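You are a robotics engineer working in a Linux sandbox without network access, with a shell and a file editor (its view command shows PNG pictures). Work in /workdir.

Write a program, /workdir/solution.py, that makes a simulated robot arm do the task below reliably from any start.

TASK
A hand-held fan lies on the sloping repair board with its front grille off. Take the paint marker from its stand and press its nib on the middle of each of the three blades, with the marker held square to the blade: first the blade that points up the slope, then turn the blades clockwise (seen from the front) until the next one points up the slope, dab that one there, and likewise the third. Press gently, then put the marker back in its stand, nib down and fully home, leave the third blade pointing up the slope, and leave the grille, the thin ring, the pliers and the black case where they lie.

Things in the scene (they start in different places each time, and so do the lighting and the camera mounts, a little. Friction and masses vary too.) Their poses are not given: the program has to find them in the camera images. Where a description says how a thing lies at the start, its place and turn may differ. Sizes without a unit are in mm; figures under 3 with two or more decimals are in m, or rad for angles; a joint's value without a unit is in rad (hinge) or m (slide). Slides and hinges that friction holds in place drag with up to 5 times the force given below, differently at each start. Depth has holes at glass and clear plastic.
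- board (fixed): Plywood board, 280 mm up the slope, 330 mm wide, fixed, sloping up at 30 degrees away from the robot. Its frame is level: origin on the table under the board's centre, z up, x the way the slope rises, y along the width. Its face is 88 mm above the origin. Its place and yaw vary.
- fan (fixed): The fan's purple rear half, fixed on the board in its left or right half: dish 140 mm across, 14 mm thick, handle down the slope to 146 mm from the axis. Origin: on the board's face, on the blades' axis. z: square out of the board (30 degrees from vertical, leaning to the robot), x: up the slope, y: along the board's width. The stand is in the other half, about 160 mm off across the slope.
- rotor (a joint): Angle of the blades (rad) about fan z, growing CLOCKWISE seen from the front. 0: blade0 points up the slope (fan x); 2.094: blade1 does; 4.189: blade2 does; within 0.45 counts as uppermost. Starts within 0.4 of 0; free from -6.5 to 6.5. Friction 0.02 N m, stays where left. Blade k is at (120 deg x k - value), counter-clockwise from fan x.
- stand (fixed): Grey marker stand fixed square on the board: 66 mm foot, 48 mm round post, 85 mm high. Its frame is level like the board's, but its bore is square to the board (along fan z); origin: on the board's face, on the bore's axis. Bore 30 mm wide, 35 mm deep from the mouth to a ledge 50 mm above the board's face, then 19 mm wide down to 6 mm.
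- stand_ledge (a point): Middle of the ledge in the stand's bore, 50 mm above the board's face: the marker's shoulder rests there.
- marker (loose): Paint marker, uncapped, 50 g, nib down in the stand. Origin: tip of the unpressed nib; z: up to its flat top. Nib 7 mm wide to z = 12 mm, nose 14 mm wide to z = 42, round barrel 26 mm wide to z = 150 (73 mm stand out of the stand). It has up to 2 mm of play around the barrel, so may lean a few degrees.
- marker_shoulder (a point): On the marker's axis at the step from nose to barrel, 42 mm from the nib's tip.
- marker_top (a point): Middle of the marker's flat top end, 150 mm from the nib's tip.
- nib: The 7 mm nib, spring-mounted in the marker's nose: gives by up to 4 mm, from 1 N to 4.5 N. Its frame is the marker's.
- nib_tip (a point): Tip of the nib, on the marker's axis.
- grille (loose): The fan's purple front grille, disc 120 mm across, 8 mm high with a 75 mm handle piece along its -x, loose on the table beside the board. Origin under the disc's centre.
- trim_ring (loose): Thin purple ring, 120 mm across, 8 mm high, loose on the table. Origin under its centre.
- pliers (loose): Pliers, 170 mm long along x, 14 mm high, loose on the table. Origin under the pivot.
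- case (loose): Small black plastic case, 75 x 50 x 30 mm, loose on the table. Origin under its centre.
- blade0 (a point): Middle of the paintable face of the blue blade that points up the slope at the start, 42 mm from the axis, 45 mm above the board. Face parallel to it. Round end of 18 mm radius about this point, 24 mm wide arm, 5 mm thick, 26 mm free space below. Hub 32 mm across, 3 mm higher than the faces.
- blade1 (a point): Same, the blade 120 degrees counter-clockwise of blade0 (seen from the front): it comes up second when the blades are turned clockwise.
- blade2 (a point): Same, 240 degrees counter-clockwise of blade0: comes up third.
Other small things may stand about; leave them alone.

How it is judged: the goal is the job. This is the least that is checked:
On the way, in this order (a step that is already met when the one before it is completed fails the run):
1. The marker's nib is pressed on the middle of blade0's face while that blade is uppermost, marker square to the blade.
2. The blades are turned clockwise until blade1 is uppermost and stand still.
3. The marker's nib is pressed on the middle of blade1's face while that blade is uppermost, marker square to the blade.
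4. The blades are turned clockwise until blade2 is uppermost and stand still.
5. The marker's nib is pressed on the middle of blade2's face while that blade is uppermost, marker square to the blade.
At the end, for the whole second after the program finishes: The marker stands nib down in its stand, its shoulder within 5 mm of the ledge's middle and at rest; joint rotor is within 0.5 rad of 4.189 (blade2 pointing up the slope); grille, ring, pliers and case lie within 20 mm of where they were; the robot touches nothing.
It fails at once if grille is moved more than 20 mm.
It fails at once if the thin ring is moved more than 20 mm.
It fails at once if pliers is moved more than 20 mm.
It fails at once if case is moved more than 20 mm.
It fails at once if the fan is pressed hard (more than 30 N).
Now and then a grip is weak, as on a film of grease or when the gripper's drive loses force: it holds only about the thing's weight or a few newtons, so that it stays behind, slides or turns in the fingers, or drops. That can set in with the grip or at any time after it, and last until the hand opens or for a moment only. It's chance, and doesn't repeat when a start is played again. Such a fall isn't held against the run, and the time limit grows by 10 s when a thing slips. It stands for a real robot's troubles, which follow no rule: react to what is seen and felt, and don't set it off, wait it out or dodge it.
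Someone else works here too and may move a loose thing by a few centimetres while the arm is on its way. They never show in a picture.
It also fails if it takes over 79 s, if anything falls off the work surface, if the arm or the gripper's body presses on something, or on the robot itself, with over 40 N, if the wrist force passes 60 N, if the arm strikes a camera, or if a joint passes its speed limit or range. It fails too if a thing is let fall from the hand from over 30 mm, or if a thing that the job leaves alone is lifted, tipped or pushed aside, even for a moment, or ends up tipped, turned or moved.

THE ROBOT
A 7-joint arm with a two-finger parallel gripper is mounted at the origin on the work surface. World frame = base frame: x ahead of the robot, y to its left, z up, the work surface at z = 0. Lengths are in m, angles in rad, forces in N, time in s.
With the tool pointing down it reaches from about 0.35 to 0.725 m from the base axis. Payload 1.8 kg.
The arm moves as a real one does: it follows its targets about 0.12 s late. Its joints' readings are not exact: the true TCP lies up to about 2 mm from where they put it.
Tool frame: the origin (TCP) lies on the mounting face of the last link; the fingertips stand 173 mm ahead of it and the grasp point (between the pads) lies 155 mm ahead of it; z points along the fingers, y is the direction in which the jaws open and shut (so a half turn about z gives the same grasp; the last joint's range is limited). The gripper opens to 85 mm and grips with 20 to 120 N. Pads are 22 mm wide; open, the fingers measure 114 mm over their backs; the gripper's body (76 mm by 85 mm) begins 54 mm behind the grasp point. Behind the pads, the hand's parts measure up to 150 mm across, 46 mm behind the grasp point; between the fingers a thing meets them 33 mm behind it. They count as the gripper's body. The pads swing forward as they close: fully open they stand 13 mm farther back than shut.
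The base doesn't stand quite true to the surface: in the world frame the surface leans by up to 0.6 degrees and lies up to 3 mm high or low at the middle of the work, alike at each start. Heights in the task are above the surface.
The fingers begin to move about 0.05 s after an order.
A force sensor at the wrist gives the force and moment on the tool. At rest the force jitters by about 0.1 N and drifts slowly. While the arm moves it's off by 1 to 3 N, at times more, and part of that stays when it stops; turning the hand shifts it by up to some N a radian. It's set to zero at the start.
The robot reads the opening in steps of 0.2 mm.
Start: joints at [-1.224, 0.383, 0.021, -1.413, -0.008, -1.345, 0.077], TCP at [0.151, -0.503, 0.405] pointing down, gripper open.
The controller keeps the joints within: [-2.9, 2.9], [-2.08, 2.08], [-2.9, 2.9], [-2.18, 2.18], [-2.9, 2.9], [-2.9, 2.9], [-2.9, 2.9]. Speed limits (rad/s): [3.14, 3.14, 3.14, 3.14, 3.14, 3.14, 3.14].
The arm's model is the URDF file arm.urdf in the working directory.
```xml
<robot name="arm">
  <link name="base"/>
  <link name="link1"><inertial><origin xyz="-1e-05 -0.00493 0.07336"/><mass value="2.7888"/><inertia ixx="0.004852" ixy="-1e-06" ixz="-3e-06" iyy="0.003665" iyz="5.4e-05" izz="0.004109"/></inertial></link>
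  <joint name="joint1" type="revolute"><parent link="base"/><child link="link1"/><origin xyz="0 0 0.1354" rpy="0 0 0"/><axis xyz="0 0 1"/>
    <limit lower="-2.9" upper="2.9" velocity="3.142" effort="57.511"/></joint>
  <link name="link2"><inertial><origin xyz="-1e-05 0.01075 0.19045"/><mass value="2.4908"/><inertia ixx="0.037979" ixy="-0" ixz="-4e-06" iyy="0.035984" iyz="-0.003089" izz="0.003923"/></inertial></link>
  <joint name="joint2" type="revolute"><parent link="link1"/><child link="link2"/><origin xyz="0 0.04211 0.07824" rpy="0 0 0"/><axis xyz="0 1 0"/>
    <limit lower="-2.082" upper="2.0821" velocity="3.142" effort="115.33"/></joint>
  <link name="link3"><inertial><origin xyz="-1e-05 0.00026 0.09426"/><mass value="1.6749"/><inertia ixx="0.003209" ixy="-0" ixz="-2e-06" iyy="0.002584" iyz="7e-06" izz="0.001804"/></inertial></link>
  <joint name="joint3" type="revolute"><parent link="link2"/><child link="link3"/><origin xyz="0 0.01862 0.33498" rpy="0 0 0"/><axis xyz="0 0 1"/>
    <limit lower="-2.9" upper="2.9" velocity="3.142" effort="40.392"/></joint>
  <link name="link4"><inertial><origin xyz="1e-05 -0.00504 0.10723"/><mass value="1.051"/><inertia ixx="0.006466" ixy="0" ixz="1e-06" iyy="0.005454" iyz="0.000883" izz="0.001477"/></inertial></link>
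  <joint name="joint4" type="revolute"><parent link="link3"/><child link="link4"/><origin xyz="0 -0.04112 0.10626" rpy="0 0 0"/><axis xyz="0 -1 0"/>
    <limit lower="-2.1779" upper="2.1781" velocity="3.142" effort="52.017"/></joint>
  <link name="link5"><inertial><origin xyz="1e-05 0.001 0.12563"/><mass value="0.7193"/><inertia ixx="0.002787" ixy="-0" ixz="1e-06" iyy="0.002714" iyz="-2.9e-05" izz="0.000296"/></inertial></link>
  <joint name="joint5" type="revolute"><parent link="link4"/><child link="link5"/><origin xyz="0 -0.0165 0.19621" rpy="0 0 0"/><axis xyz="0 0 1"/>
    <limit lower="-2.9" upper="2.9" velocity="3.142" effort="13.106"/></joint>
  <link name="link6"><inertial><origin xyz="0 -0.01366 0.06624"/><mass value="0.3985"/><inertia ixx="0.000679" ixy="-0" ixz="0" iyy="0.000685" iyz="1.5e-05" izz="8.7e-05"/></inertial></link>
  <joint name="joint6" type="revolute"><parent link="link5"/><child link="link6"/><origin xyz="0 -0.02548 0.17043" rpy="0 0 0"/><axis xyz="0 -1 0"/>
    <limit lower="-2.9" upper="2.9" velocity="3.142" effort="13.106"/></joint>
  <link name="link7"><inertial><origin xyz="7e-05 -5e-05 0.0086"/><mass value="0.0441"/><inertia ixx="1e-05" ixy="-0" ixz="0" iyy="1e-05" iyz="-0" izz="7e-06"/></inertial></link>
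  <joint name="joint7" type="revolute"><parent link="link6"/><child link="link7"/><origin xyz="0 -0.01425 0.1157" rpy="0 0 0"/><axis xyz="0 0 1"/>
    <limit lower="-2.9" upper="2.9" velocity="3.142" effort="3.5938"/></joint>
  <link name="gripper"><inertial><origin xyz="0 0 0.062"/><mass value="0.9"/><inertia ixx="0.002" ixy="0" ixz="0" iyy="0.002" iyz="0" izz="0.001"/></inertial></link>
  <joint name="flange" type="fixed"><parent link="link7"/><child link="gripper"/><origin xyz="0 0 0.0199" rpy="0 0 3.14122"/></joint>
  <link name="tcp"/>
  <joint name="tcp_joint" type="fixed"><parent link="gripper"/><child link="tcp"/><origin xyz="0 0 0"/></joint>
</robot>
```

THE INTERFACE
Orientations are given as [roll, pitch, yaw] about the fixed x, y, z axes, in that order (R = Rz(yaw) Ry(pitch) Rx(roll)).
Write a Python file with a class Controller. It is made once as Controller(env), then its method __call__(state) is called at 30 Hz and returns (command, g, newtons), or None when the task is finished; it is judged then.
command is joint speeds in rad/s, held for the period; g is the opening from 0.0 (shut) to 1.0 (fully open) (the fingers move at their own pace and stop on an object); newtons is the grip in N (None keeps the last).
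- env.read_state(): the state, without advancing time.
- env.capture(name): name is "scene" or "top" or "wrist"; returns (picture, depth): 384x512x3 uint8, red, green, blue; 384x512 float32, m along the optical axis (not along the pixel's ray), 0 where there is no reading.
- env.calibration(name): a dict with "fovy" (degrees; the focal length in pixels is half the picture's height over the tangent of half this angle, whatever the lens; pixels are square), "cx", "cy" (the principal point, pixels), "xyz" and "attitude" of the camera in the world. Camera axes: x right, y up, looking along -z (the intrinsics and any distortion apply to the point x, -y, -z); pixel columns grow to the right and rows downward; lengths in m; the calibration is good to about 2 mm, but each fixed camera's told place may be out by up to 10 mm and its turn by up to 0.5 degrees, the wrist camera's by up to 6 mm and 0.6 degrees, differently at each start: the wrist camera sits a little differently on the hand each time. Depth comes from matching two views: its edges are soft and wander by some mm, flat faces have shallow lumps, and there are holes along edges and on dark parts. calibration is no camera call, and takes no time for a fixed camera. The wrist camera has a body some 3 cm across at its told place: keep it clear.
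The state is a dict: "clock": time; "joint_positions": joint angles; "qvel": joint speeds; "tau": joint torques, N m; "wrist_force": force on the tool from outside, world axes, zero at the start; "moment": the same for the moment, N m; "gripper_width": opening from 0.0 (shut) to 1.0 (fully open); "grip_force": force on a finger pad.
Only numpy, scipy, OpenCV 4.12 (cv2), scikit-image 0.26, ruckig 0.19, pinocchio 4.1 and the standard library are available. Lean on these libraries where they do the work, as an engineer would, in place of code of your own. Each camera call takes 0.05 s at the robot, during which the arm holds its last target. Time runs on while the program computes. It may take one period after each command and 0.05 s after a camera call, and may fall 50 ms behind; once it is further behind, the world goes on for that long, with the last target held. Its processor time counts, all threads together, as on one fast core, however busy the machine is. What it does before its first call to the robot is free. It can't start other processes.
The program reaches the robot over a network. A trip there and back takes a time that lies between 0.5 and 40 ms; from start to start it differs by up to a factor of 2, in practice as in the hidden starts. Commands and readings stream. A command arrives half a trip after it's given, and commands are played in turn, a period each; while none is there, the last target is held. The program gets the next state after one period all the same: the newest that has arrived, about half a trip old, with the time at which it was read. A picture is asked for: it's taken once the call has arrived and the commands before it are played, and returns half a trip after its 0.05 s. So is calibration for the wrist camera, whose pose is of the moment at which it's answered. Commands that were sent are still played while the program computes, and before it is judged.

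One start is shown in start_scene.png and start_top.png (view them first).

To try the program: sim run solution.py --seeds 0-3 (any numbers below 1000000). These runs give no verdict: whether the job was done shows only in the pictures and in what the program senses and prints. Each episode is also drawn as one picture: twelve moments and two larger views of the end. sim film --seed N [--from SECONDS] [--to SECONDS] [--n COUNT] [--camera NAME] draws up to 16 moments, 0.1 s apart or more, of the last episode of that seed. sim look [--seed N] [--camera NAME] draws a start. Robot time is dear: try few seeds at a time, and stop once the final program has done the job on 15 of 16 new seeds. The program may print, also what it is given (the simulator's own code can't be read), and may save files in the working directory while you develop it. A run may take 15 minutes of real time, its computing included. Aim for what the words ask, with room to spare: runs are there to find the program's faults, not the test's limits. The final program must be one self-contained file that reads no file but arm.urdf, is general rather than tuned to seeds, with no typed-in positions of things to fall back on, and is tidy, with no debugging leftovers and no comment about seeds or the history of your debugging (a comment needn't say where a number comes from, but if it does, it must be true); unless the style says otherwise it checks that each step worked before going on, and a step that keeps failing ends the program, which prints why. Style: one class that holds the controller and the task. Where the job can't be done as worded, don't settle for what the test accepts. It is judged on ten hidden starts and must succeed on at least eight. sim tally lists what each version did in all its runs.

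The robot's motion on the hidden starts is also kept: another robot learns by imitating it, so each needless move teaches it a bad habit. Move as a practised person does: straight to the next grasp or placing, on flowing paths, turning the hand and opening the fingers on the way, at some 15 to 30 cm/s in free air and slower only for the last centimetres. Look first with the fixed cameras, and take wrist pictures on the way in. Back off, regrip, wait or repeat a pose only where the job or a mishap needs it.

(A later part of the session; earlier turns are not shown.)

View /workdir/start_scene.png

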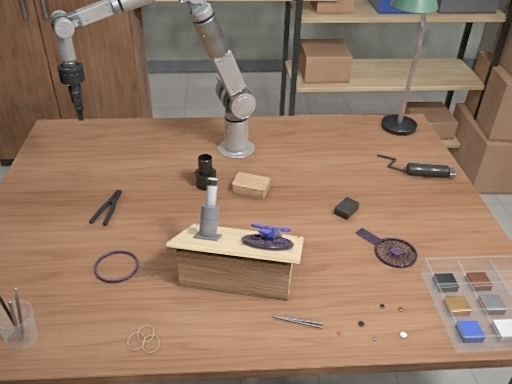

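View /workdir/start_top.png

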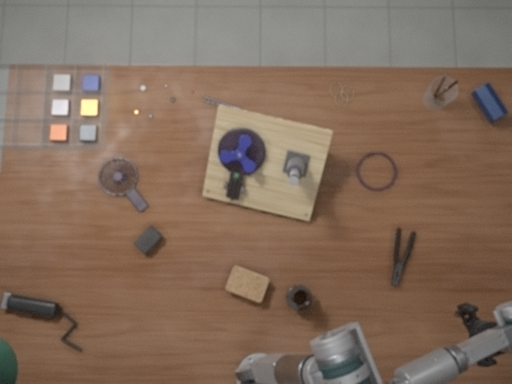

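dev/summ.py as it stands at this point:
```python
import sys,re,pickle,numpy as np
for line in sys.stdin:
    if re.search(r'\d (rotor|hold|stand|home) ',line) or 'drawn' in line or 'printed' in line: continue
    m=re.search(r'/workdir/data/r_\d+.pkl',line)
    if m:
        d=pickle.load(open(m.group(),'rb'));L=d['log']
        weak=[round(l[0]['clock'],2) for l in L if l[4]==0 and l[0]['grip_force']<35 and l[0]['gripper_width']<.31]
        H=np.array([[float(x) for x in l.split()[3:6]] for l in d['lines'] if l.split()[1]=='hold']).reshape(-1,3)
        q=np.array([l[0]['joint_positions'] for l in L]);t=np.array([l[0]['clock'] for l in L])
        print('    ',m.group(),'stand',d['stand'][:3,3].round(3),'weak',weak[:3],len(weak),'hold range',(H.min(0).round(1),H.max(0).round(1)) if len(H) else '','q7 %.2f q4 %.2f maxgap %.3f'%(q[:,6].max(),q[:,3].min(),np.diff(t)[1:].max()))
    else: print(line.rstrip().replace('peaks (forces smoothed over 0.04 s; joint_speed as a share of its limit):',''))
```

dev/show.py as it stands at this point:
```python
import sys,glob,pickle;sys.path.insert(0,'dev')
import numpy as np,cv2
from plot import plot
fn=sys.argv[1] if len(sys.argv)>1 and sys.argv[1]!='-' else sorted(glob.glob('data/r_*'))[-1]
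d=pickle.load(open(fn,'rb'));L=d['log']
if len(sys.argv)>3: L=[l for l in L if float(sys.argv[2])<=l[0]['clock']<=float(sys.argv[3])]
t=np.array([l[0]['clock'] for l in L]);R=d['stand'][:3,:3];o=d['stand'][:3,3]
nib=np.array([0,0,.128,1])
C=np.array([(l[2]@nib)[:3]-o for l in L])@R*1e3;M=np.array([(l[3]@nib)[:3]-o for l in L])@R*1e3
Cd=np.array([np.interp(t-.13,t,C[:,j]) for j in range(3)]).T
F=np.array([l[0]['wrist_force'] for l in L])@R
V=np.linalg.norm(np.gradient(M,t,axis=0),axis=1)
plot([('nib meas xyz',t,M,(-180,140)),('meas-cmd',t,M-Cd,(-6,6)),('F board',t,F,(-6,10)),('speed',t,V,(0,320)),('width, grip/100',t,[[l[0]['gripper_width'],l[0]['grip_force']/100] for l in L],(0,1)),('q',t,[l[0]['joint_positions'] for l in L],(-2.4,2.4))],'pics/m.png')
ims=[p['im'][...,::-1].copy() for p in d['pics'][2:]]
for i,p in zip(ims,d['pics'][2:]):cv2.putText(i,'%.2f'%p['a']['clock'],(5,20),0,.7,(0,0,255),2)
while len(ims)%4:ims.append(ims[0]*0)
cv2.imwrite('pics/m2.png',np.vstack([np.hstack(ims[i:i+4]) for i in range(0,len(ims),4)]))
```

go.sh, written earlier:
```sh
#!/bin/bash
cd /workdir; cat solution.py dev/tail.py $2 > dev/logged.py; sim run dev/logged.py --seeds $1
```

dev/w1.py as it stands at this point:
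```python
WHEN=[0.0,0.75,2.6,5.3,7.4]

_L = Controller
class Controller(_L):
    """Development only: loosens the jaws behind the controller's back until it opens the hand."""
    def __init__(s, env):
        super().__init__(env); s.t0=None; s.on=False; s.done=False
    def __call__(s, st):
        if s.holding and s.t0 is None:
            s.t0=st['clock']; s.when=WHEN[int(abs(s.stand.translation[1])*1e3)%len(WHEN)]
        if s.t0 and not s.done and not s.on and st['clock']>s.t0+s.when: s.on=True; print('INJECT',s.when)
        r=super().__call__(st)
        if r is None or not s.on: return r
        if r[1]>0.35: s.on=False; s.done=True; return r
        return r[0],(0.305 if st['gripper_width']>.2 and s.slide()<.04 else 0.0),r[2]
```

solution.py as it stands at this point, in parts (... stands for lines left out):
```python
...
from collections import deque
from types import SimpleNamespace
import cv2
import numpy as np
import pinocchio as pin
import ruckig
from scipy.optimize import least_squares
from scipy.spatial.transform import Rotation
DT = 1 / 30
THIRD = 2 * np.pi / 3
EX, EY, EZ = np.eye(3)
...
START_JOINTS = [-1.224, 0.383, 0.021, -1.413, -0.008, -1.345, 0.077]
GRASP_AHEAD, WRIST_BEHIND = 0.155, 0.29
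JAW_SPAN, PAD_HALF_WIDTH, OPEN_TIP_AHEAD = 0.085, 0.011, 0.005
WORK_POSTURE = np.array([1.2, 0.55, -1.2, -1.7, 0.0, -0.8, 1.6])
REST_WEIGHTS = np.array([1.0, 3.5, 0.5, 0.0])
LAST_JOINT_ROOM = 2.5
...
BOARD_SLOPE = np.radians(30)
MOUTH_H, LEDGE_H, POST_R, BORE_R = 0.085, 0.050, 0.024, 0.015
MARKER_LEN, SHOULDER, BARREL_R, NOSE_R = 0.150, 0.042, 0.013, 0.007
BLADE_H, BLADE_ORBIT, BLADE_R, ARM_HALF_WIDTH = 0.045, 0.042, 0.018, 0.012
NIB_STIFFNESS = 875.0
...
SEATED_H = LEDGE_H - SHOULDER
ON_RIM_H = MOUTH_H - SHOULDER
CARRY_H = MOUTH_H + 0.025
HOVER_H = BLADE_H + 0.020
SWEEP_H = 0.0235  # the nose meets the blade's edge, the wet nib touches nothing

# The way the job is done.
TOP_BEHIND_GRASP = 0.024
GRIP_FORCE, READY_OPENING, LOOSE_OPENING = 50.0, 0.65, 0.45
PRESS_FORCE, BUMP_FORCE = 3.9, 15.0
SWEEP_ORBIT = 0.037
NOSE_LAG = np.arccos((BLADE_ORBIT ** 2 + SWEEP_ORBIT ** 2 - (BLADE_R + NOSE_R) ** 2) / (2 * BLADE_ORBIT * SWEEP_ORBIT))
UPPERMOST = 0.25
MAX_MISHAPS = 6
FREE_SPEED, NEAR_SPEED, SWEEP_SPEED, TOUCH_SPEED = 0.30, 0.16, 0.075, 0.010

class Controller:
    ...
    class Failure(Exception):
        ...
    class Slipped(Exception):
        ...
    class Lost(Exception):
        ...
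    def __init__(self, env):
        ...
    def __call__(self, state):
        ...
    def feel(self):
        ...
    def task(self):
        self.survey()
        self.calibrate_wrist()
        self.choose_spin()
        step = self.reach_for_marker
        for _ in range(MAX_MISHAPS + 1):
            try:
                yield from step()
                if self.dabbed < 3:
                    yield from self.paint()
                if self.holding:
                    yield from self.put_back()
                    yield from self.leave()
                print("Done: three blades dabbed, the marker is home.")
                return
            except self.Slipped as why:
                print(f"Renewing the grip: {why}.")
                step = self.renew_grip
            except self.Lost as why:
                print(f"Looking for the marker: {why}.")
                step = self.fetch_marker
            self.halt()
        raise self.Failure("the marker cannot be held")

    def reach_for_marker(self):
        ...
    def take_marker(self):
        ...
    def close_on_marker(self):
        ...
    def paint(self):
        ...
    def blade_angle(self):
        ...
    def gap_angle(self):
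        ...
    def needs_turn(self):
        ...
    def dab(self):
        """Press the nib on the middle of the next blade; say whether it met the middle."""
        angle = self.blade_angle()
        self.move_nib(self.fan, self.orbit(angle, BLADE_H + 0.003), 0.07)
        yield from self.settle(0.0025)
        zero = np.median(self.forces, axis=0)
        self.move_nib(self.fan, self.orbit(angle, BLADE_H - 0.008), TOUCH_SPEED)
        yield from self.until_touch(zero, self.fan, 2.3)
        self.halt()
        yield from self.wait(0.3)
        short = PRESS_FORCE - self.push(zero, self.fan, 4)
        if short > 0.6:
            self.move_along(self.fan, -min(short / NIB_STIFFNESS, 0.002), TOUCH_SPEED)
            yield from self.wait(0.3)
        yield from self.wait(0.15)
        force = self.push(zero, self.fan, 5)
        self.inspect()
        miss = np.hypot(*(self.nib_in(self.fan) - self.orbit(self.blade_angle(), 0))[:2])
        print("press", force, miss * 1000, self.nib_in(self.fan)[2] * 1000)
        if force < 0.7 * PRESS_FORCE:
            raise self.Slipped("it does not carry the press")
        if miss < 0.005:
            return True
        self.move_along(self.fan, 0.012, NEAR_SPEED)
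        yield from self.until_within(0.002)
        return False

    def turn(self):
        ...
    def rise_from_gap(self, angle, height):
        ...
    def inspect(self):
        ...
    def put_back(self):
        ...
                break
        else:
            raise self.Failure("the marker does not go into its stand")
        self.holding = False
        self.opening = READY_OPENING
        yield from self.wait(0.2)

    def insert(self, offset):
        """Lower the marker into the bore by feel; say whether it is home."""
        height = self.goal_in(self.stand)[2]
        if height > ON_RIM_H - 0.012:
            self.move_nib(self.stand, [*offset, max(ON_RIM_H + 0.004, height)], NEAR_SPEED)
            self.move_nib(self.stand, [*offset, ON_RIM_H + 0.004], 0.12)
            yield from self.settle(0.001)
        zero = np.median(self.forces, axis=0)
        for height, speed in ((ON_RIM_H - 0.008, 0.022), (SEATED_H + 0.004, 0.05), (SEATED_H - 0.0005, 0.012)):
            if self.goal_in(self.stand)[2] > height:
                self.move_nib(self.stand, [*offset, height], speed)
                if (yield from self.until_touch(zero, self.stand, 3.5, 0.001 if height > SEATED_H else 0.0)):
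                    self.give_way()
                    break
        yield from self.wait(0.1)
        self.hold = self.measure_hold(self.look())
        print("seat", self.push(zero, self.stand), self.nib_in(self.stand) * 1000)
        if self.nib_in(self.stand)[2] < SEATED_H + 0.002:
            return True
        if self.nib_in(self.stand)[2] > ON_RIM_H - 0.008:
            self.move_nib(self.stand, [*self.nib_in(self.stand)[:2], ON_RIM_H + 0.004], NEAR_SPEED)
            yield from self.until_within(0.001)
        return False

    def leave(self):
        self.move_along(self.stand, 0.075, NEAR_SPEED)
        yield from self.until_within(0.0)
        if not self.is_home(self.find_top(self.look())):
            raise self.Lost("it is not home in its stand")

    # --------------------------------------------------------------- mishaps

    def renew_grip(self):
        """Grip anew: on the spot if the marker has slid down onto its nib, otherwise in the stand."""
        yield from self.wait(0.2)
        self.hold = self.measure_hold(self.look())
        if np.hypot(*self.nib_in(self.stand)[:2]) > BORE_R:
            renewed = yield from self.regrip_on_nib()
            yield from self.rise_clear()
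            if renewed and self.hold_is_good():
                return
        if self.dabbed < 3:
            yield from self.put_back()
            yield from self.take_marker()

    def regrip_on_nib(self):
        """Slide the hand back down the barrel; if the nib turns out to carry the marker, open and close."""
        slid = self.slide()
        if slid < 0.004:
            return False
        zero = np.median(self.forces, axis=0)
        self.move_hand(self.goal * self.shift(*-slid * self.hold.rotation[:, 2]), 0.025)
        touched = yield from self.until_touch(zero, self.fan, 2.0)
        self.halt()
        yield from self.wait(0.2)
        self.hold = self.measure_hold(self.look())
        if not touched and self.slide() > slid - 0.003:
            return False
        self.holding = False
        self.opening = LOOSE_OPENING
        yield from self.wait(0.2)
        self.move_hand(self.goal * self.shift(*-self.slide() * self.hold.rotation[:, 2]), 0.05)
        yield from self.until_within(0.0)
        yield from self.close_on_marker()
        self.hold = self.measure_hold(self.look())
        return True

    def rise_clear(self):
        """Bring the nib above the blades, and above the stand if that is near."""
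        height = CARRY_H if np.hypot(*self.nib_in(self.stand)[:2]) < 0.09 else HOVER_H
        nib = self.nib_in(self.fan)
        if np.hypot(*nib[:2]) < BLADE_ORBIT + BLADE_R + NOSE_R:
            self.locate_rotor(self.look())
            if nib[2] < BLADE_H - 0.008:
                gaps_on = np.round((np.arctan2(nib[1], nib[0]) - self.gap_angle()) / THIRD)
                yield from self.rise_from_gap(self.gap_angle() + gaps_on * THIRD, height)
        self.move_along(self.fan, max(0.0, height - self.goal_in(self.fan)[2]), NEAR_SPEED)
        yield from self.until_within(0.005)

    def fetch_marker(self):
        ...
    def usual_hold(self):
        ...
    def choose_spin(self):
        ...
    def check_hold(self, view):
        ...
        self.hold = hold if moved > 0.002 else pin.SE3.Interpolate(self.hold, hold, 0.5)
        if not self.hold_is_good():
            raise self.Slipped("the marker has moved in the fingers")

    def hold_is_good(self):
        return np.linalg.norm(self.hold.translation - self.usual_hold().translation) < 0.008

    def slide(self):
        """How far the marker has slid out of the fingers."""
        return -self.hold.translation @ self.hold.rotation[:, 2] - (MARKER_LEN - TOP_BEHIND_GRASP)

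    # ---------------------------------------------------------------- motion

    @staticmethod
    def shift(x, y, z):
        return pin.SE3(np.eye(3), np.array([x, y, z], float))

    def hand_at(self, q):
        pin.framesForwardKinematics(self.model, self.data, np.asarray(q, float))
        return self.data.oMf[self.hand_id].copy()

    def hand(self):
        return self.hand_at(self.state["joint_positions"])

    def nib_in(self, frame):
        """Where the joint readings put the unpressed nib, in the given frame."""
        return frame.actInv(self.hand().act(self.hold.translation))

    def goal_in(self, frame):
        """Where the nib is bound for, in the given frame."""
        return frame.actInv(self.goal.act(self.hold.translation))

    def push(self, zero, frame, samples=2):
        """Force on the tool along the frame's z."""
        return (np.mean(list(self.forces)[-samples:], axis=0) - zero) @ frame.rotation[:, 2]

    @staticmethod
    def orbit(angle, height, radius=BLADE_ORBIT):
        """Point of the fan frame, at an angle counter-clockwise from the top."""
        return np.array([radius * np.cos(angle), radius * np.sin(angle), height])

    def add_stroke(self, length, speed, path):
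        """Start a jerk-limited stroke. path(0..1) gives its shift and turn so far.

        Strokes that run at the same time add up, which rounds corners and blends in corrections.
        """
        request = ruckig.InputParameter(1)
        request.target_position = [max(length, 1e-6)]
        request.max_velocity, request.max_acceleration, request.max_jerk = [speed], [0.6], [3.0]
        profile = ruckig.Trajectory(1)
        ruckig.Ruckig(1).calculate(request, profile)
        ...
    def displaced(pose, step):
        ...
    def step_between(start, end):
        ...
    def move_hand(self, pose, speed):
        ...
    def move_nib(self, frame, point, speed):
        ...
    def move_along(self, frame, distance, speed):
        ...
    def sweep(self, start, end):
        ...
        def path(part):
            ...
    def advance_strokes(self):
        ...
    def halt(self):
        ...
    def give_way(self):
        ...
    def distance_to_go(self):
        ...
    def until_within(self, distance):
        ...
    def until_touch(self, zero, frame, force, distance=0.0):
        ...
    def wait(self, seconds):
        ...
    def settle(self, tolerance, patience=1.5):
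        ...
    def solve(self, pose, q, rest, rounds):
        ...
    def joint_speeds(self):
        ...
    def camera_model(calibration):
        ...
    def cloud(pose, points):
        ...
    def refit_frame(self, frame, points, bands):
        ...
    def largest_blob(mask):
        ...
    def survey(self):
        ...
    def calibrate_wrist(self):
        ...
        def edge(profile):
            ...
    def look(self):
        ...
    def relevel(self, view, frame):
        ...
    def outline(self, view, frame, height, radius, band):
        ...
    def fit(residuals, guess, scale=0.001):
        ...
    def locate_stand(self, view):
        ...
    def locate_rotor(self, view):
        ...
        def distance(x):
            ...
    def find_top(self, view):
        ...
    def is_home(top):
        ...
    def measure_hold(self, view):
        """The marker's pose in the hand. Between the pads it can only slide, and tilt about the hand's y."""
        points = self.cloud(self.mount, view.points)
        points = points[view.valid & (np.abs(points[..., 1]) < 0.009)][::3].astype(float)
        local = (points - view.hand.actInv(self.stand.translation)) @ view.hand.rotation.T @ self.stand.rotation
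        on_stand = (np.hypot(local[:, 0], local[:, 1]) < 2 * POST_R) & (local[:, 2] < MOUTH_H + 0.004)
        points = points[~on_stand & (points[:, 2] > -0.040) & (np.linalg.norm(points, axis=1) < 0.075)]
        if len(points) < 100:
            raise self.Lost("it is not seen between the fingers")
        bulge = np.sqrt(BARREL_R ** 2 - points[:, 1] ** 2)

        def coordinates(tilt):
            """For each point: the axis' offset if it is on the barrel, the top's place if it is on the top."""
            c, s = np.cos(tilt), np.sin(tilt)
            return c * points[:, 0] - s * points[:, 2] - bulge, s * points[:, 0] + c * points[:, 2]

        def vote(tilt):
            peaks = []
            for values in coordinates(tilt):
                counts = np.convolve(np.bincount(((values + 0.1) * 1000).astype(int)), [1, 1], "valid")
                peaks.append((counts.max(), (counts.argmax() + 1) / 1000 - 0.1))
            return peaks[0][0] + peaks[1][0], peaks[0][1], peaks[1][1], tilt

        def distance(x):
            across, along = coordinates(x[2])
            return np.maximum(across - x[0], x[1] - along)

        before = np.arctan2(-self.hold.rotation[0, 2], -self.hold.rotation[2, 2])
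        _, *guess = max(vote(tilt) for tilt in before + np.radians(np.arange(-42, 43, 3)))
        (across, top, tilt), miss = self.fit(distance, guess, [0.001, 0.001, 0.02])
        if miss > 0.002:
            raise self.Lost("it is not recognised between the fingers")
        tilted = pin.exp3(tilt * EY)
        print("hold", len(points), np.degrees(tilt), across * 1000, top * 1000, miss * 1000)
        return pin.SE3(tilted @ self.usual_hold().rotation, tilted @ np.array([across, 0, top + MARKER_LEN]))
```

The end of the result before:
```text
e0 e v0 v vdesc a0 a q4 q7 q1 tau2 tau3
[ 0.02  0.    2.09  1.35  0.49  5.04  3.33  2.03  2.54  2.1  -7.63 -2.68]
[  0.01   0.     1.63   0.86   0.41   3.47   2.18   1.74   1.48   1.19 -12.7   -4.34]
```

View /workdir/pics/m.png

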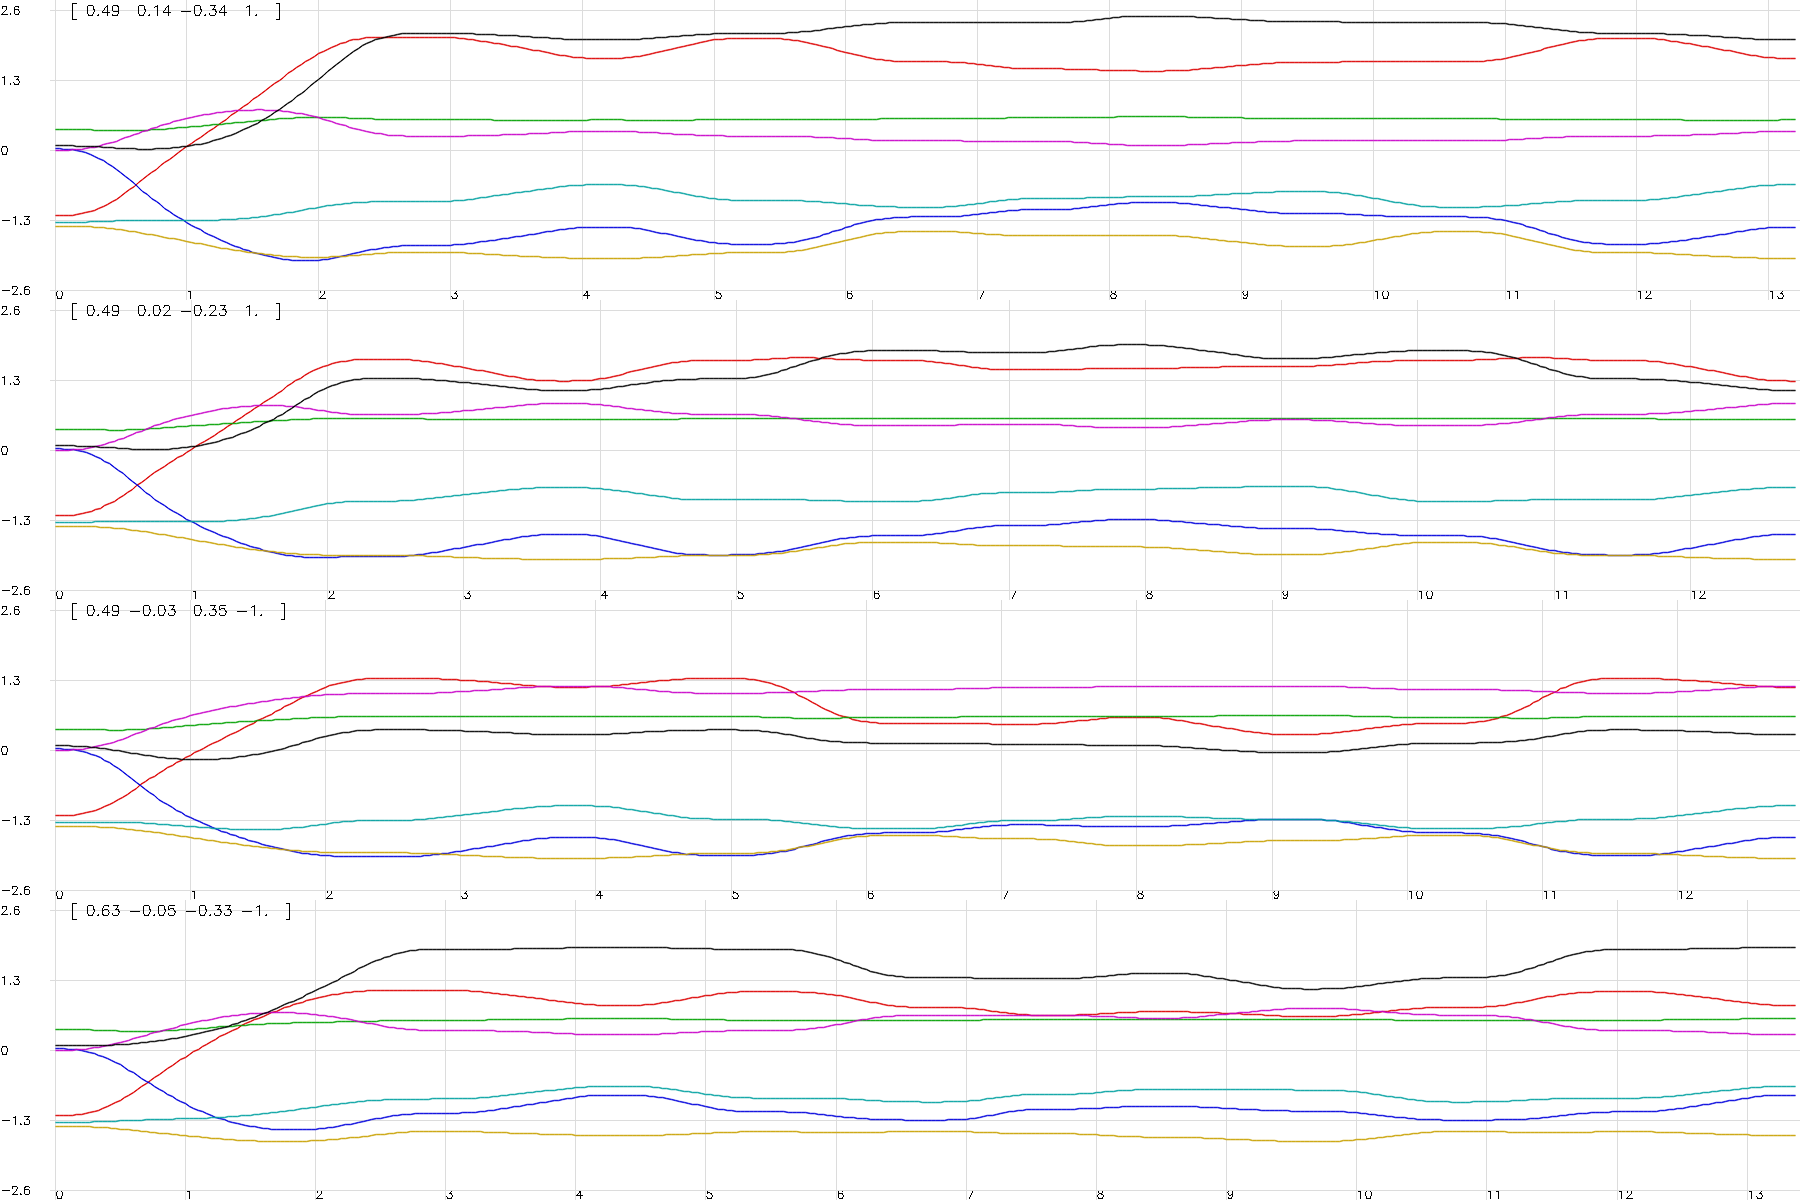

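```bash
cd /workdir; python3 - <<'E'
s=open('solution.py').read()
a='''            yield from self.put_back()
        yield from self.take_marker() if self.dabbed < 3 else self.leave()
'''
assert a in s
s=s.replace(a,'''        if self.dabbed < 3:
            if self.holding:
                yield from self.put_back()
            yield from self.take_marker()
''')
open('solution.py','w').write(s)
E
dev/go.sh 11-14 | python3 dev/summ.py | tee /tmp/o; python3 dev/show.py $(grep -o '/workdir/data/r_[0-9]*.pkl' /tmp/o | sed -n 2p)
```

View /workdir/pics/m.png

```text
seed 11: ran (26.12 s)
   {'wrist_N': 4.57, 'joint_speed': 0.62}
      7.34 press 3.973 1.325 41.977
     13.36 press 3.718 0.742 41.666
     19.28 press 3.494 0.437 42.311
     23.55 seat 5.260 [-0.3638 -0.1652  8.0731]
     24.77 Done: three blades dabbed, the marker is home.
     /workdir/data/r_1799219855200055686.pkl stand [ 0.499 -0.126  0.104] weak [] 0 hold range (array([ -0.3,  -0.7, -24.2]), array([  0.2,  -0.6, -24.1])) q7 1.80 q4 -1.94 maxgap 0.092
seed 12: ran (26.67 s, 0.12 s of it while the program computed)
   {'wrist_N': 3.29, 'joint_speed': 0.6}
      8.19 press 3.429 0.130 42.845
     13.84 press 3.550 0.308 42.992
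     19.59 press 3.291 0.384 43.234
     24.02 seat 2.883 [-0.0994  0.2431  8.48  ]
     25.25 Done: three blades dabbed, the marker is home.
     /workdir/data/r_1799219848900434054.pkl stand [0.527 0.152 0.102] weak [] 0 hold range (array([ -0.1,  -0.2, -25.5]), array([  0.3,  -0.1, -25.4])) q7 2.07 q4 -1.99 maxgap 0.092
seed 13: ran (27.98 s)
   {'wrist_N': 3.87, 'joint_speed': 0.51}
      8.94 press 3.633 0.456 41.958
     15.06 press 4.244 0.154 41.306
     20.94 press 3.464 0.292 41.933
     25.41 seat 3.651 [-0.0953  0.042   8.011 ]
     26.62 Done: three blades dabbed, the marker is home.
     /workdir/data/r_1799219854158199063.pkl stand [0.704 0.117 0.104] weak [] 0 hold range (array([ -0.4,  -1.6, -24.3]), array([ -0.1,  -1.5, -24.2])) q7 1.88 q4 -1.66 maxgap 0.092
seed 14: ran (26.22 s)
   {'wrist_N': 3.48, 'joint_speed': 0.44}
      7.34 press 4.021 0.644 41.666
     13.36 press 4.168 0.401 41.680
     19.22 press 3.667 0.129 41.754
     23.65 seat 3.764 [-0.2576  0.0422  7.9282]
     24.87 Done: three blades dabbed, the marker is home.
     /workdir/data/r_1799219849785276016.pkl stand [ 0.578 -0.179  0.107] weak [] 0 hold range (array([ -0.4,  -1.1, -24. ]), array([  0.1,  -1.1, -23.9])) q7 0.63 q4 -1.81 maxgap 0.092
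4 run
```

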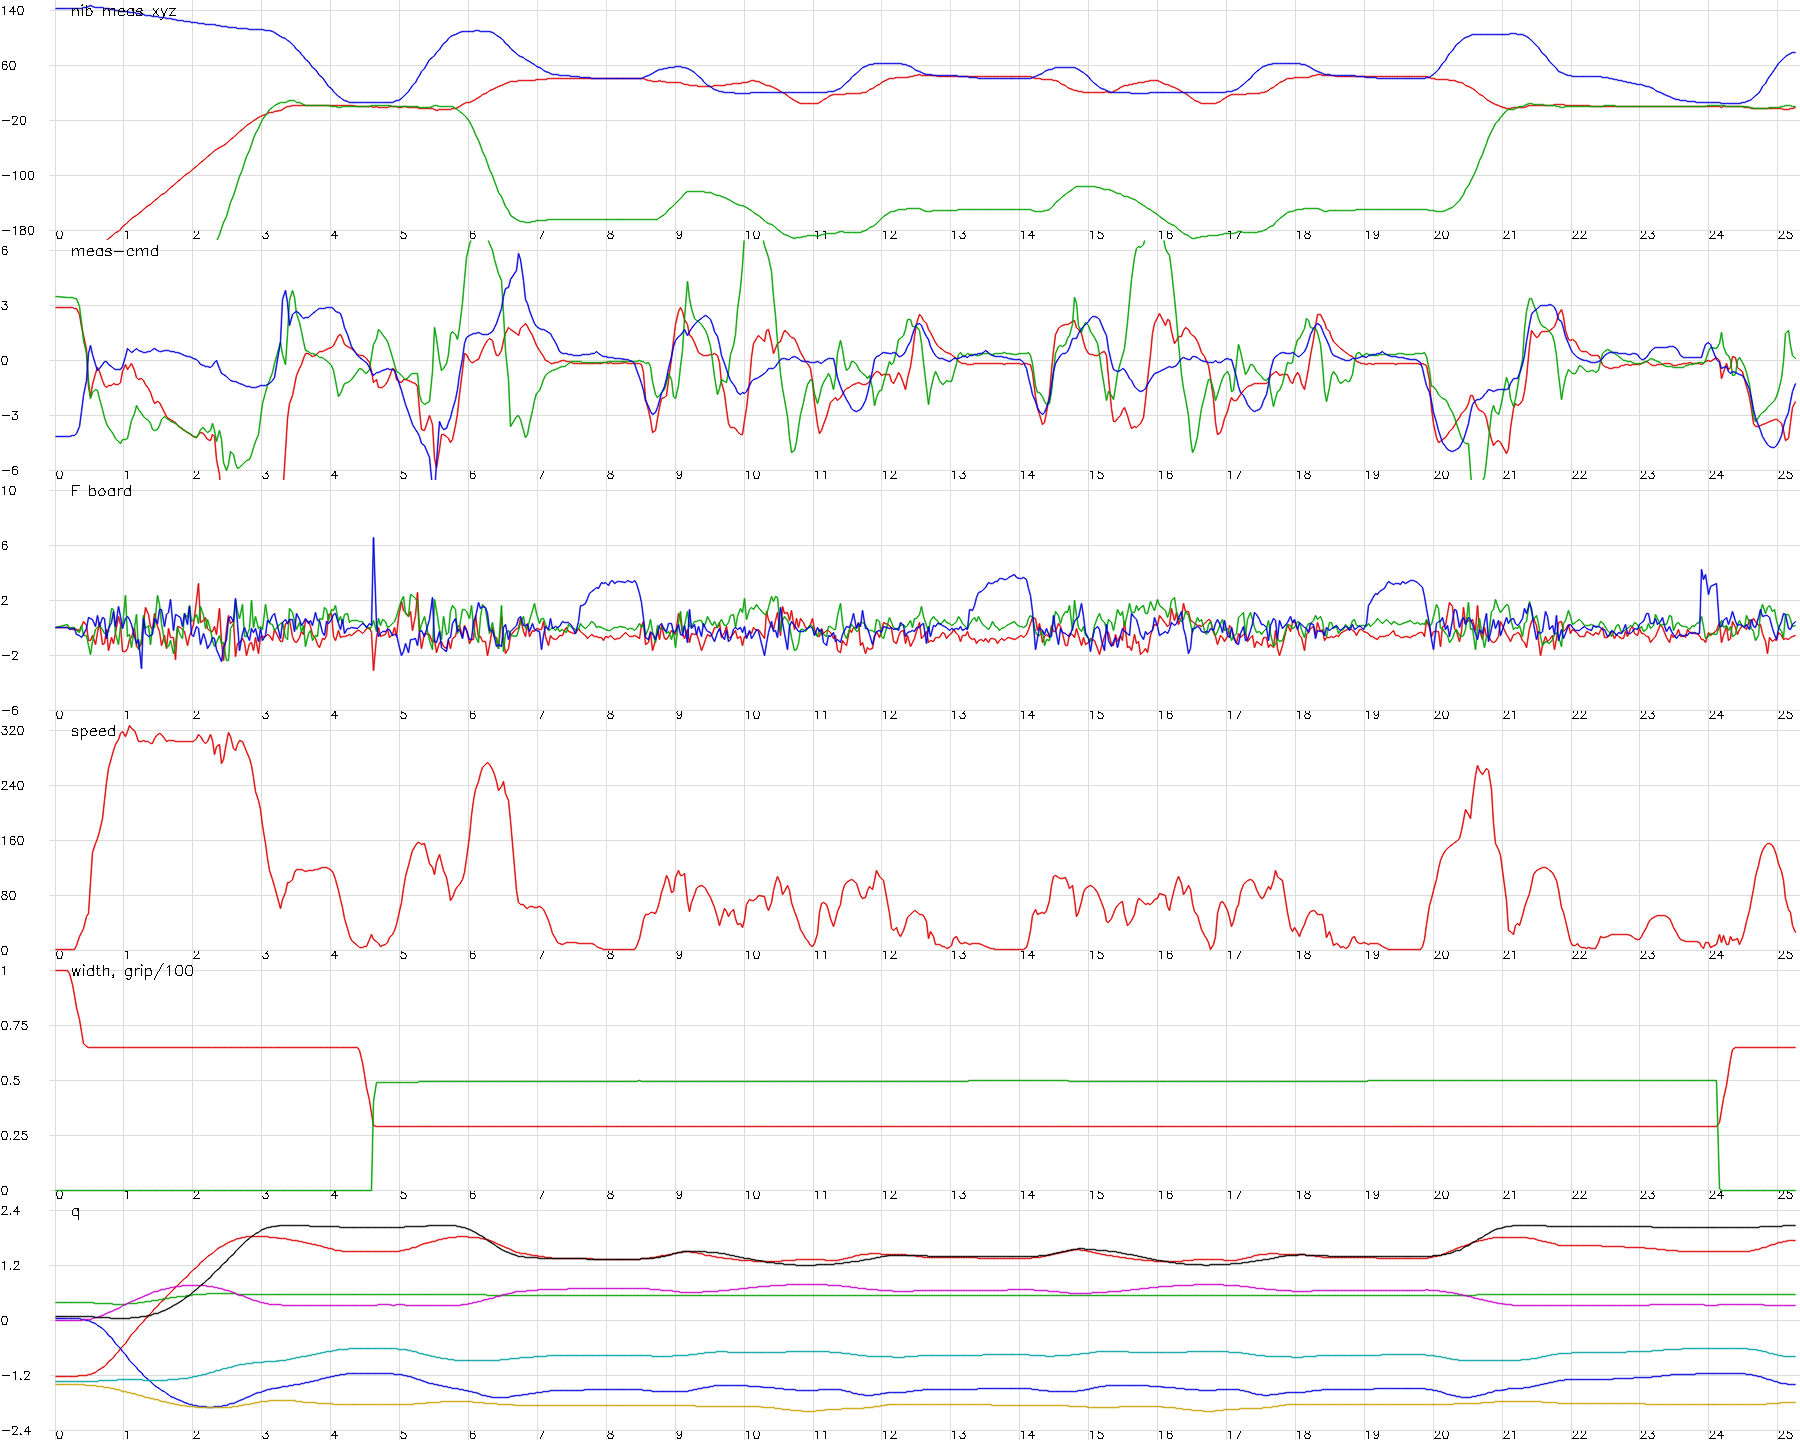

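```bash
cd /workdir; sed -i 's/PRESS_FORCE, BUMP_FORCE = 3.9, 15.0/PRESS_FORCE, BUMP_FORCE = 4.2, 15.0/; s/until_touch(zero, self.fan, 2.3)/until_touch(zero, self.fan, 2.6)/; s/force < 0.7 \* PRESS_FORCE/force < 0.65 * PRESS_FORCE/' solution.py
sed -e "s/0.305 if/0.325 if/" -e "s/WHEN\[.*\]/WHEN[min(WHEN,key=lambda y:abs(y-s.stand.translation[1]))]/" dev/weak.py > dev/weak2.py
(echo "WHEN={-.143:0.75,.103:2.3,-.126:5.6,.152:3.2,.117:17.2,-.179:0.3}"; cat dev/weak2.py) > dev/w1.py; dev/go.sh 9-14 dev/w1.py | python3 dev/summ.py
```

```text
seed 9: ran (38.37 s)
   {'wrist_N': 10.04, 'joint_speed': 0.45}
      4.69 INJECT 0.750
      4.92 Renewing the grip: the fingers have lost their force.
      7.69 seat 3.871 [-1.0259  2.5366 46.0551]
      9.24 seat 3.901 [ 0.3566  2.3185 46.0853]
     10.97 seat 6.494 [-1.2487  2.5104 42.1351]
     14.55 seat 0.264 [-0.3751  1.0001  7.6947]
     19.75 press 3.763 0.102 41.596
     25.44 press 3.850 0.502 42.266
     31.32 press 4.077 0.458 41.327
     35.79 seat 3.296 [-0.2921 -0.0488  7.9127]
     37.02 Done: three blades dabbed, the marker is home.
     /workdir/data/r_1799219971082891557.pkl stand [ 0.587 -0.143  0.106] weak [4.79] 1 hold range (array([ -2.1,  -3.8, -40. ]), array([ 1.9,  1.5, 10.8])) q7 0.90 q4 -1.79 maxgap 0.133
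seed 10: ran (39.83 s, 0.08 s of it while the program computed)
   {'wrist_N': 12.57, 'joint_speed': 0.53}
      6.97 INJECT 2.300
      7.21 Renewing the grip: the fingers have lost their force.
     11.46 seat 12.784 [ 0.6453 -1.7198 39.2424]
     13.28 seat 7.567 [ 1.6541  1.0456 42.2838]
     15.93 seat 0.674 [-0.4212  1.6717  8.2917]
     20.77 press 4.106 0.223 41.684
     26.79 press 4.033 1.037 41.758
     32.74 press 4.267 0.215 41.758
     37.17 seat 3.398 [-0.0087  0.3956  8.1062]
     38.39 Done: three blades dabbed, the marker is home.
     /workdir/data/r_1799219968829364024.pkl stand [0.693 0.103 0.104] weak [7.08] 1 hold range (array([ -4.8,  -2.9, -40.3]), array([  0.1,  -0.4, -20.4])) q7 2.09 q4 -1.69 maxgap 0.133
seed 11: ran (15.07 s)
   {'wrist_N': 3.99, 'joint_speed': 0.62}
      7.38 press 4.160 1.382 41.656
      9.29 INJECT 5.600
      9.53 Renewing the grip: the fingers have lost their force.
     11.43 Looking for the marker: the fingers did not close on the barrel.
     13.72 Stopped: the marker has fallen away from its stand
     /workdir/data/r_1799219910805450043.pkl stand [ 0.499 -0.126  0.104] weak [9.39, 11.19, 11.22] 8 hold range (array([-17. ,  -0.7, -24.2]), array([ 0.2, -0.6, -9.7])) q7 1.79 q4 -1.94 maxgap 0.092
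seed 12: ran (45.13 s, 0.06 s of it while the program computed)
   {'wrist_N': 16.43, 'joint_speed': 0.6}
      7.88 INJECT 3.200
      8.11 Renewing the grip: the fingers have lost their force.
     12.56 seat 16.343 [ 0.367  -1.0182 39.4126]
     14.61 seat 6.967 [ 1.8285 -1.747  42.0839]
     16.39 seat 11.133 [-0.0746  4.8481 39.953 ]
     18.18 seat 7.755 [ 0.7014  5.0221 40.2164]
     21.29 seat 0.935 [1.7145 1.6061 7.634 ]
     26.23 press 4.019 0.240 42.737
     32.18 press 4.487 0.358 42.201
     38.07 press 3.854 0.525 42.672
     42.50 seat 3.783 [-0.193  0.349  8.496]
     43.73 Done: three blades dabbed, the marker is home.
     /workdir/data/r_1799219978353267438.pkl stand [0.527 0.152 0.102] weak [7.97] 1 hold range (array([ -5.9,  -2.5, -40.9]), array([  0.1,   1.1, -24.7])) q7 2.24 q4 -1.99 maxgap 0.133
seed 13: stopped at 25.34 s: the arm or the gripper's body pressed on something with over 40 N (gripper body on marker_c1) (25.34 s)
   {'wrist_N': 14.6, 'joint_speed': 0.51}
      8.97 press 3.911 0.616 41.682
     15.12 press 4.451 0.347 40.996
     21.14 press 4.147 0.296 40.999
     22.16 INJECT 17.200
     22.39 Renewing the grip: the fingers have lost their force.
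seed 14: ran (29.96 s)
   {'wrist_N': 3.58, 'joint_speed': 0.44}
      4.08 INJECT 0.300
      4.31 Renewing the grip: the fingers have lost their force.
      4.74 Looking for the marker: the fingers are empty.
     11.32 press 4.210 1.359 41.709
     17.13 press 4.268 0.146 41.452
     22.95 press 3.938 0.016 42.055
     27.39 seat 3.569 [-0.2508 -0.0793  7.9706]
     28.61 Done: three blades dabbed, the marker is home.
     /workdir/data/r_1799220047872363002.pkl stand [ 0.579 -0.179  0.107] weak [4.17, 4.67, 4.71] 4 hold range (array([ -0.5,  -1.3, -23.9]), array([ 0.1, -0.1, 27. ])) q7 0.63 q4 -1.81 maxgap 0.133
6 run
```

```bash
cd /workdir; python3 - <<'E'
s=open('solution.py').read()
def rep(a,b):
    global s
    assert a in s,a
    s=s.replace(a,b)
rep("TOP_BEHIND_GRASP = 0.024","TOP_BEHIND_GRASP = 0.021")
rep("self.orbit(angle, BLADE_H - 0.008), TOUCH_SPEED","self.orbit(angle, BLADE_H - 0.006), TOUCH_SPEED")
a=s.index('    def insert(self');b=s.index('    def leave(self')
s=s[:a]+'''    def insert(self, offset):
        """Lower the marker into the bore by feel; say whether it is home."""
        height = self.goal_in(self.stand)[2]
        if height > ON_RIM_H - 0.012:
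            self.move_nib(self.stand, [*offset, max(ON_RIM_H + 0.004, height)], NEAR_SPEED)
            self.move_nib(self.stand, [*offset, ON_RIM_H + 0.004], 0.12)
            yield from self.settle(0.001)
        zero, slide = np.median(self.forces, axis=0), self.slide(self.hold)
        for height, speed in ((ON_RIM_H - 0.008, 0.022), (SEATED_H + 0.004, 0.05), (SEATED_H - 0.0005, 0.012)):
            if self.goal_in(self.stand)[2] > height:
                self.move_nib(self.stand, [*offset, height], speed)
                stopped = yield from self.until_touch(zero, self.stand, 3.5, 0.001 if height > SEATED_H else 0.0)
                # A weak grip lets the marker ride up instead of passing the force on.
                if stopped or (height > SWEEP_H and self.slide(self.measure_hold(self.look())) < slide - 0.002):
                    self.give_way()
                    break
        yield from self.wait(0.1)
        self.hold = self.measure_hold(self.look())
        print("seat", self.push(zero, self.stand), self.nib_in(self.stand) * 1000)
        if self.nib_in(self.stand)[2] < SEATED_H + 0.002:
            return True
        if self.slide(self.hold) < slide - 0.002:
            yield from self.open_and_close()
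        if self.nib_in(self.stand)[2] > ON_RIM_H - 0.008:
            self.move_along(self.stand, ON_RIM_H + 0.004 - self.goal_in(self.stand)[2], NEAR_SPEED)
            yield from self.until_within(0.001)
        return False

'''+s[b:]
a=s.index('    def renew_grip(self');b=s.index('    def rise_clear(self')
s=s[:a]+'''    def renew_grip(self):
        """Grip anew: on the spot if the marker stands on its nib, otherwise in the stand."""
        yield from self.wait(0.2)
        self.hold = self.measure_hold(self.look())
        if np.hypot(*self.nib_in(self.stand)[:2]) > BORE_R:
            standing = yield from self.stands_on_nib()
            if standing:
                yield from self.open_and_close()
            yield from self.rise_clear()
            if standing and self.hold_is_good():
                return
        if self.dabbed < 3:
            yield from self.put_back()
            yield from self.take_marker()

    def stands_on_nib(self):
        """Push the hand down the barrel a little, to find out whether the marker would stay if let go."""
        if abs(self.tilt(self.hold)) > np.radians(7):
            return False
        zero, slide = np.median(self.forces, axis=0), self.slide(self.hold)
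        self.move_along(self.goal * self.hold, -max(slide, 0.003), 0.025)
        touched = yield from self.until_touch(zero, self.fan, 2.0)
        self.halt()
        yield from self.wait(0.2)
        self.hold = self.measure_hold(self.look())
        return touched or self.slide(self.hold) < slide - 0.002

    def open_and_close(self):
        """Loosen the fingers round a marker that rests on something, and grip it at the usual depth."""
        self.holding = False
        self.opening = LOOSE_OPENING
        yield from self.wait(0.15)
        self.move_along(self.goal * self.hold, -self.slide(self.hold), 0.05)
        yield from self.until_within(0.0)
        yield from self.wait(0.1)
        yield from self.close_on_marker()
        self.hold = self.measure_hold(self.look())

'''+s[b:]
rep('''    def slide(self):
        """How far the marker has slid out of the fingers."""
        return -self.hold.translation @ self.hold.rotation[:, 2] - (MARKER_LEN - TOP_BEHIND_GRASP)
''','''    @staticmethod
    def slide(hold):
        """How far the marker has slid out of the fingers."""
        return -hold.translation @ hold.rotation[:, 2] - (MARKER_LEN - TOP_BEHIND_GRASP)

    @staticmethod
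    def tilt(hold):
        """How far the marker has turned between the pads."""
        return np.arctan2(-hold.rotation[0, 2], -hold.rotation[2, 2])
''')
rep('''        before = np.arctan2(-self.hold.rotation[0, 2], -self.hold.rotation[2, 2])
''','')
rep("for tilt in before + np","for tilt in self.tilt(self.hold) + np")
rep("50.0, 0.65, 0.45","50.0, 0.65, 0.42")
open('solution.py','w').write(s)
s=open('dev/weak2.py').read()
s=s.replace("s.slide()","s.slide(s.hold)").replace("0.325 if","s.g if").replace("s.when=WHEN","s.when,s.g,s.mask,s.dur=WHEN").replace("        r=super().__call__(st)","        if s.on and s.mask: st=dict(st,grip_force=50.)\n        r=super().__call__(st)").replace("if r[1]>0.35:","if r[1]>0.35 or st['clock']>s.t0+s.when+s.dur:").replace("'INJECT',s.when","'INJECT',s.when,s.g,s.mask,s.dur")
open('dev/weak2.py','w').write(s)
E
(echo "WHEN={-.143:(5.3,.311,1,99),.103:(2.3,.325,0,99),-.126:(5.6,.32,1,.45),.152:(3.0,.311,1,99),.117:(17.2,.325,0,99),-.179:(1.0,.315,1,.2)}"; cat dev/weak2.py) > dev/w1.py; dev/go.sh 9-14 dev/w1.py | python3 dev/summ.py
```

```text
seed 9: ran (40.14 s, 0.06 s of it while the program computed)
   {'wrist_N': 3.9, 'joint_speed': 0.67}
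      7.61 press 4.063 0.224 41.945
      9.22 INJECT 5.300 0.311 1 99
      9.76 Renewing the grip: the marker has moved in the fingers.
     14.52 seat -0.120 [-0.1363 -0.2668 44.7228]
     18.53 seat 3.298 [-0.0683  1.0795  8.1958]
     27.21 press 4.365 0.060 41.307
     32.97 press 3.918 0.311 41.342
     37.52 seat 3.618 [-0.2978  0.5005  7.9233]
     38.73 Done: three blades dabbed, the marker is home.
     /workdir/data/r_1799220356866402995.pkl stand [ 0.587 -0.143  0.106] weak [15.33] 1 hold range (array([-18.5, -15.5, -26. ]), array([  0.2,  -0.2, -16.2])) q7 1.66 q4 -1.82 maxgap 0.142
seed 10: ran (29.89 s, 0.07 s of it while the program computed)
   {'wrist_N': 4.15, 'joint_speed': 0.53}
      6.97 INJECT 2.300 0.325 0 99
      7.21 Renewing the grip: the fingers have lost their force.
     11.10 press 4.542 0.387 41.347
     16.88 press 4.093 0.605 41.749
     22.77 press 3.647 0.239 42.394
     27.26 seat 3.325 [0.0071 0.2745 8.208 ]
     28.48 Done: three blades dabbed, the marker is home.
     /workdir/data/r_1799220272275614334.pkl stand [0.694 0.103 0.104] weak [7.08, 8.57] 2 hold range (array([ -0.7,  -1.4, -23.4]), array([  0.1,  -0.9, -17.3])) q7 1.94 q4 -1.69 maxgap 0.142
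seed 11: ran (39.38 s, 0.07 s of it while the program computed)
   {'wrist_N': 9.48, 'joint_speed': 0.62}
      7.38 press 4.164 1.326 41.667
      9.29 INJECT 5.600 0.320 1 0.450
      9.59 Renewing the grip: the marker has moved in the fingers.
     14.10 seat 10.643 [ 0.1808  0.0951 42.2872]
     17.33 seat 9.590 [ 0.5927 -0.4301  8.6904]
     26.34 press 3.941 1.023 42.362
     32.39 press 4.188 0.599 41.618
     36.74 seat 4.949 [-0.3482 -0.1854  8.0835]
     37.96 Done: three blades dabbed, the marker is home.
     /workdir/data/r_1799220355506224393.pkl stand [ 0.499 -0.126  0.104] weak [9.84] 1 hold range (array([-18. ,  -1.7, -21.2]), array([ 0.2, -0.5, -9.9])) q7 2.29 q4 -1.97 maxgap 0.133
seed 12: ran (14.47 s)
   {'wrist_N': 2.98, 'joint_speed': 0.6}
      7.67 INJECT 3.000 0.311 1 99
      8.94 Renewing the grip: the marker has moved in the fingers.
     10.99 Looking for the marker: the fingers did not close on the barrel.
     13.12 Stopped: the marker has fallen away from its stand
     /workdir/data/r_1799220196297800932.pkl stand [0.527 0.151 0.102] weak [10.72, 10.76, 10.79] 8 hold range (array([ -0. ,   0.2, -34.2]), array([  0.1,   0.2, -22.5])) q7 2.08 q4 -1.92 maxgap 0.092
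seed 13: ran (32.07 s)
   {'wrist_N': 5.34, 'joint_speed': 0.52}
      8.94 press 3.855 0.733 41.684
     15.09 press 4.610 0.086 40.990
     21.07 press 3.833 0.254 41.300
     22.16 INJECT 17.200 0.325 0 99
     22.39 Renewing the grip: the fingers have lost their force.
     25.18 seat 0.512 [-0.5078  4.5642 42.9222]
     28.87 Renewing the grip: the fingers have lost their force.
     29.50 seat 3.189 [ 0.3375 -0.5204  8.4671]
     30.72 Done: three blades dabbed, the marker is home.
     /workdir/data/r_1799220371622405446.pkl stand [0.704 0.117 0.104] weak [22.26, 25.87, 28.73] 14 hold range (array([-16. ,  -3.5, -21.4]), array([ -0.2,  -1.1, -12.6])) q7 2.32 q4 -1.66 maxgap 0.133
seed 14: ran (34.86 s)
   {'wrist_N': 3.74, 'joint_speed': 0.44}
      4.76 INJECT 1.000 0.315 1 0.200
      5.66 Renewing the grip: the marker has moved in the fingers.
     10.67 seat 2.726 [-0.2652  0.1283  7.8036]
     15.90 press 3.833 0.647 41.995
     21.66 press 3.687 0.784 42.111
     27.77 press 4.384 0.132 41.218
     32.29 seat 3.476 [-0.2382 -0.019   7.9434]
     33.51 Done: three blades dabbed, the marker is home.
     /workdir/data/r_1799220452162890940.pkl stand [ 0.579 -0.179  0.107] weak [5.06] 1 hold range (array([ -0.4,  -1.5, -20.9]), array([  4.7,  -1. , -19.3])) q7 0.63 q4 -1.81 maxgap 0.133
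6 run
```

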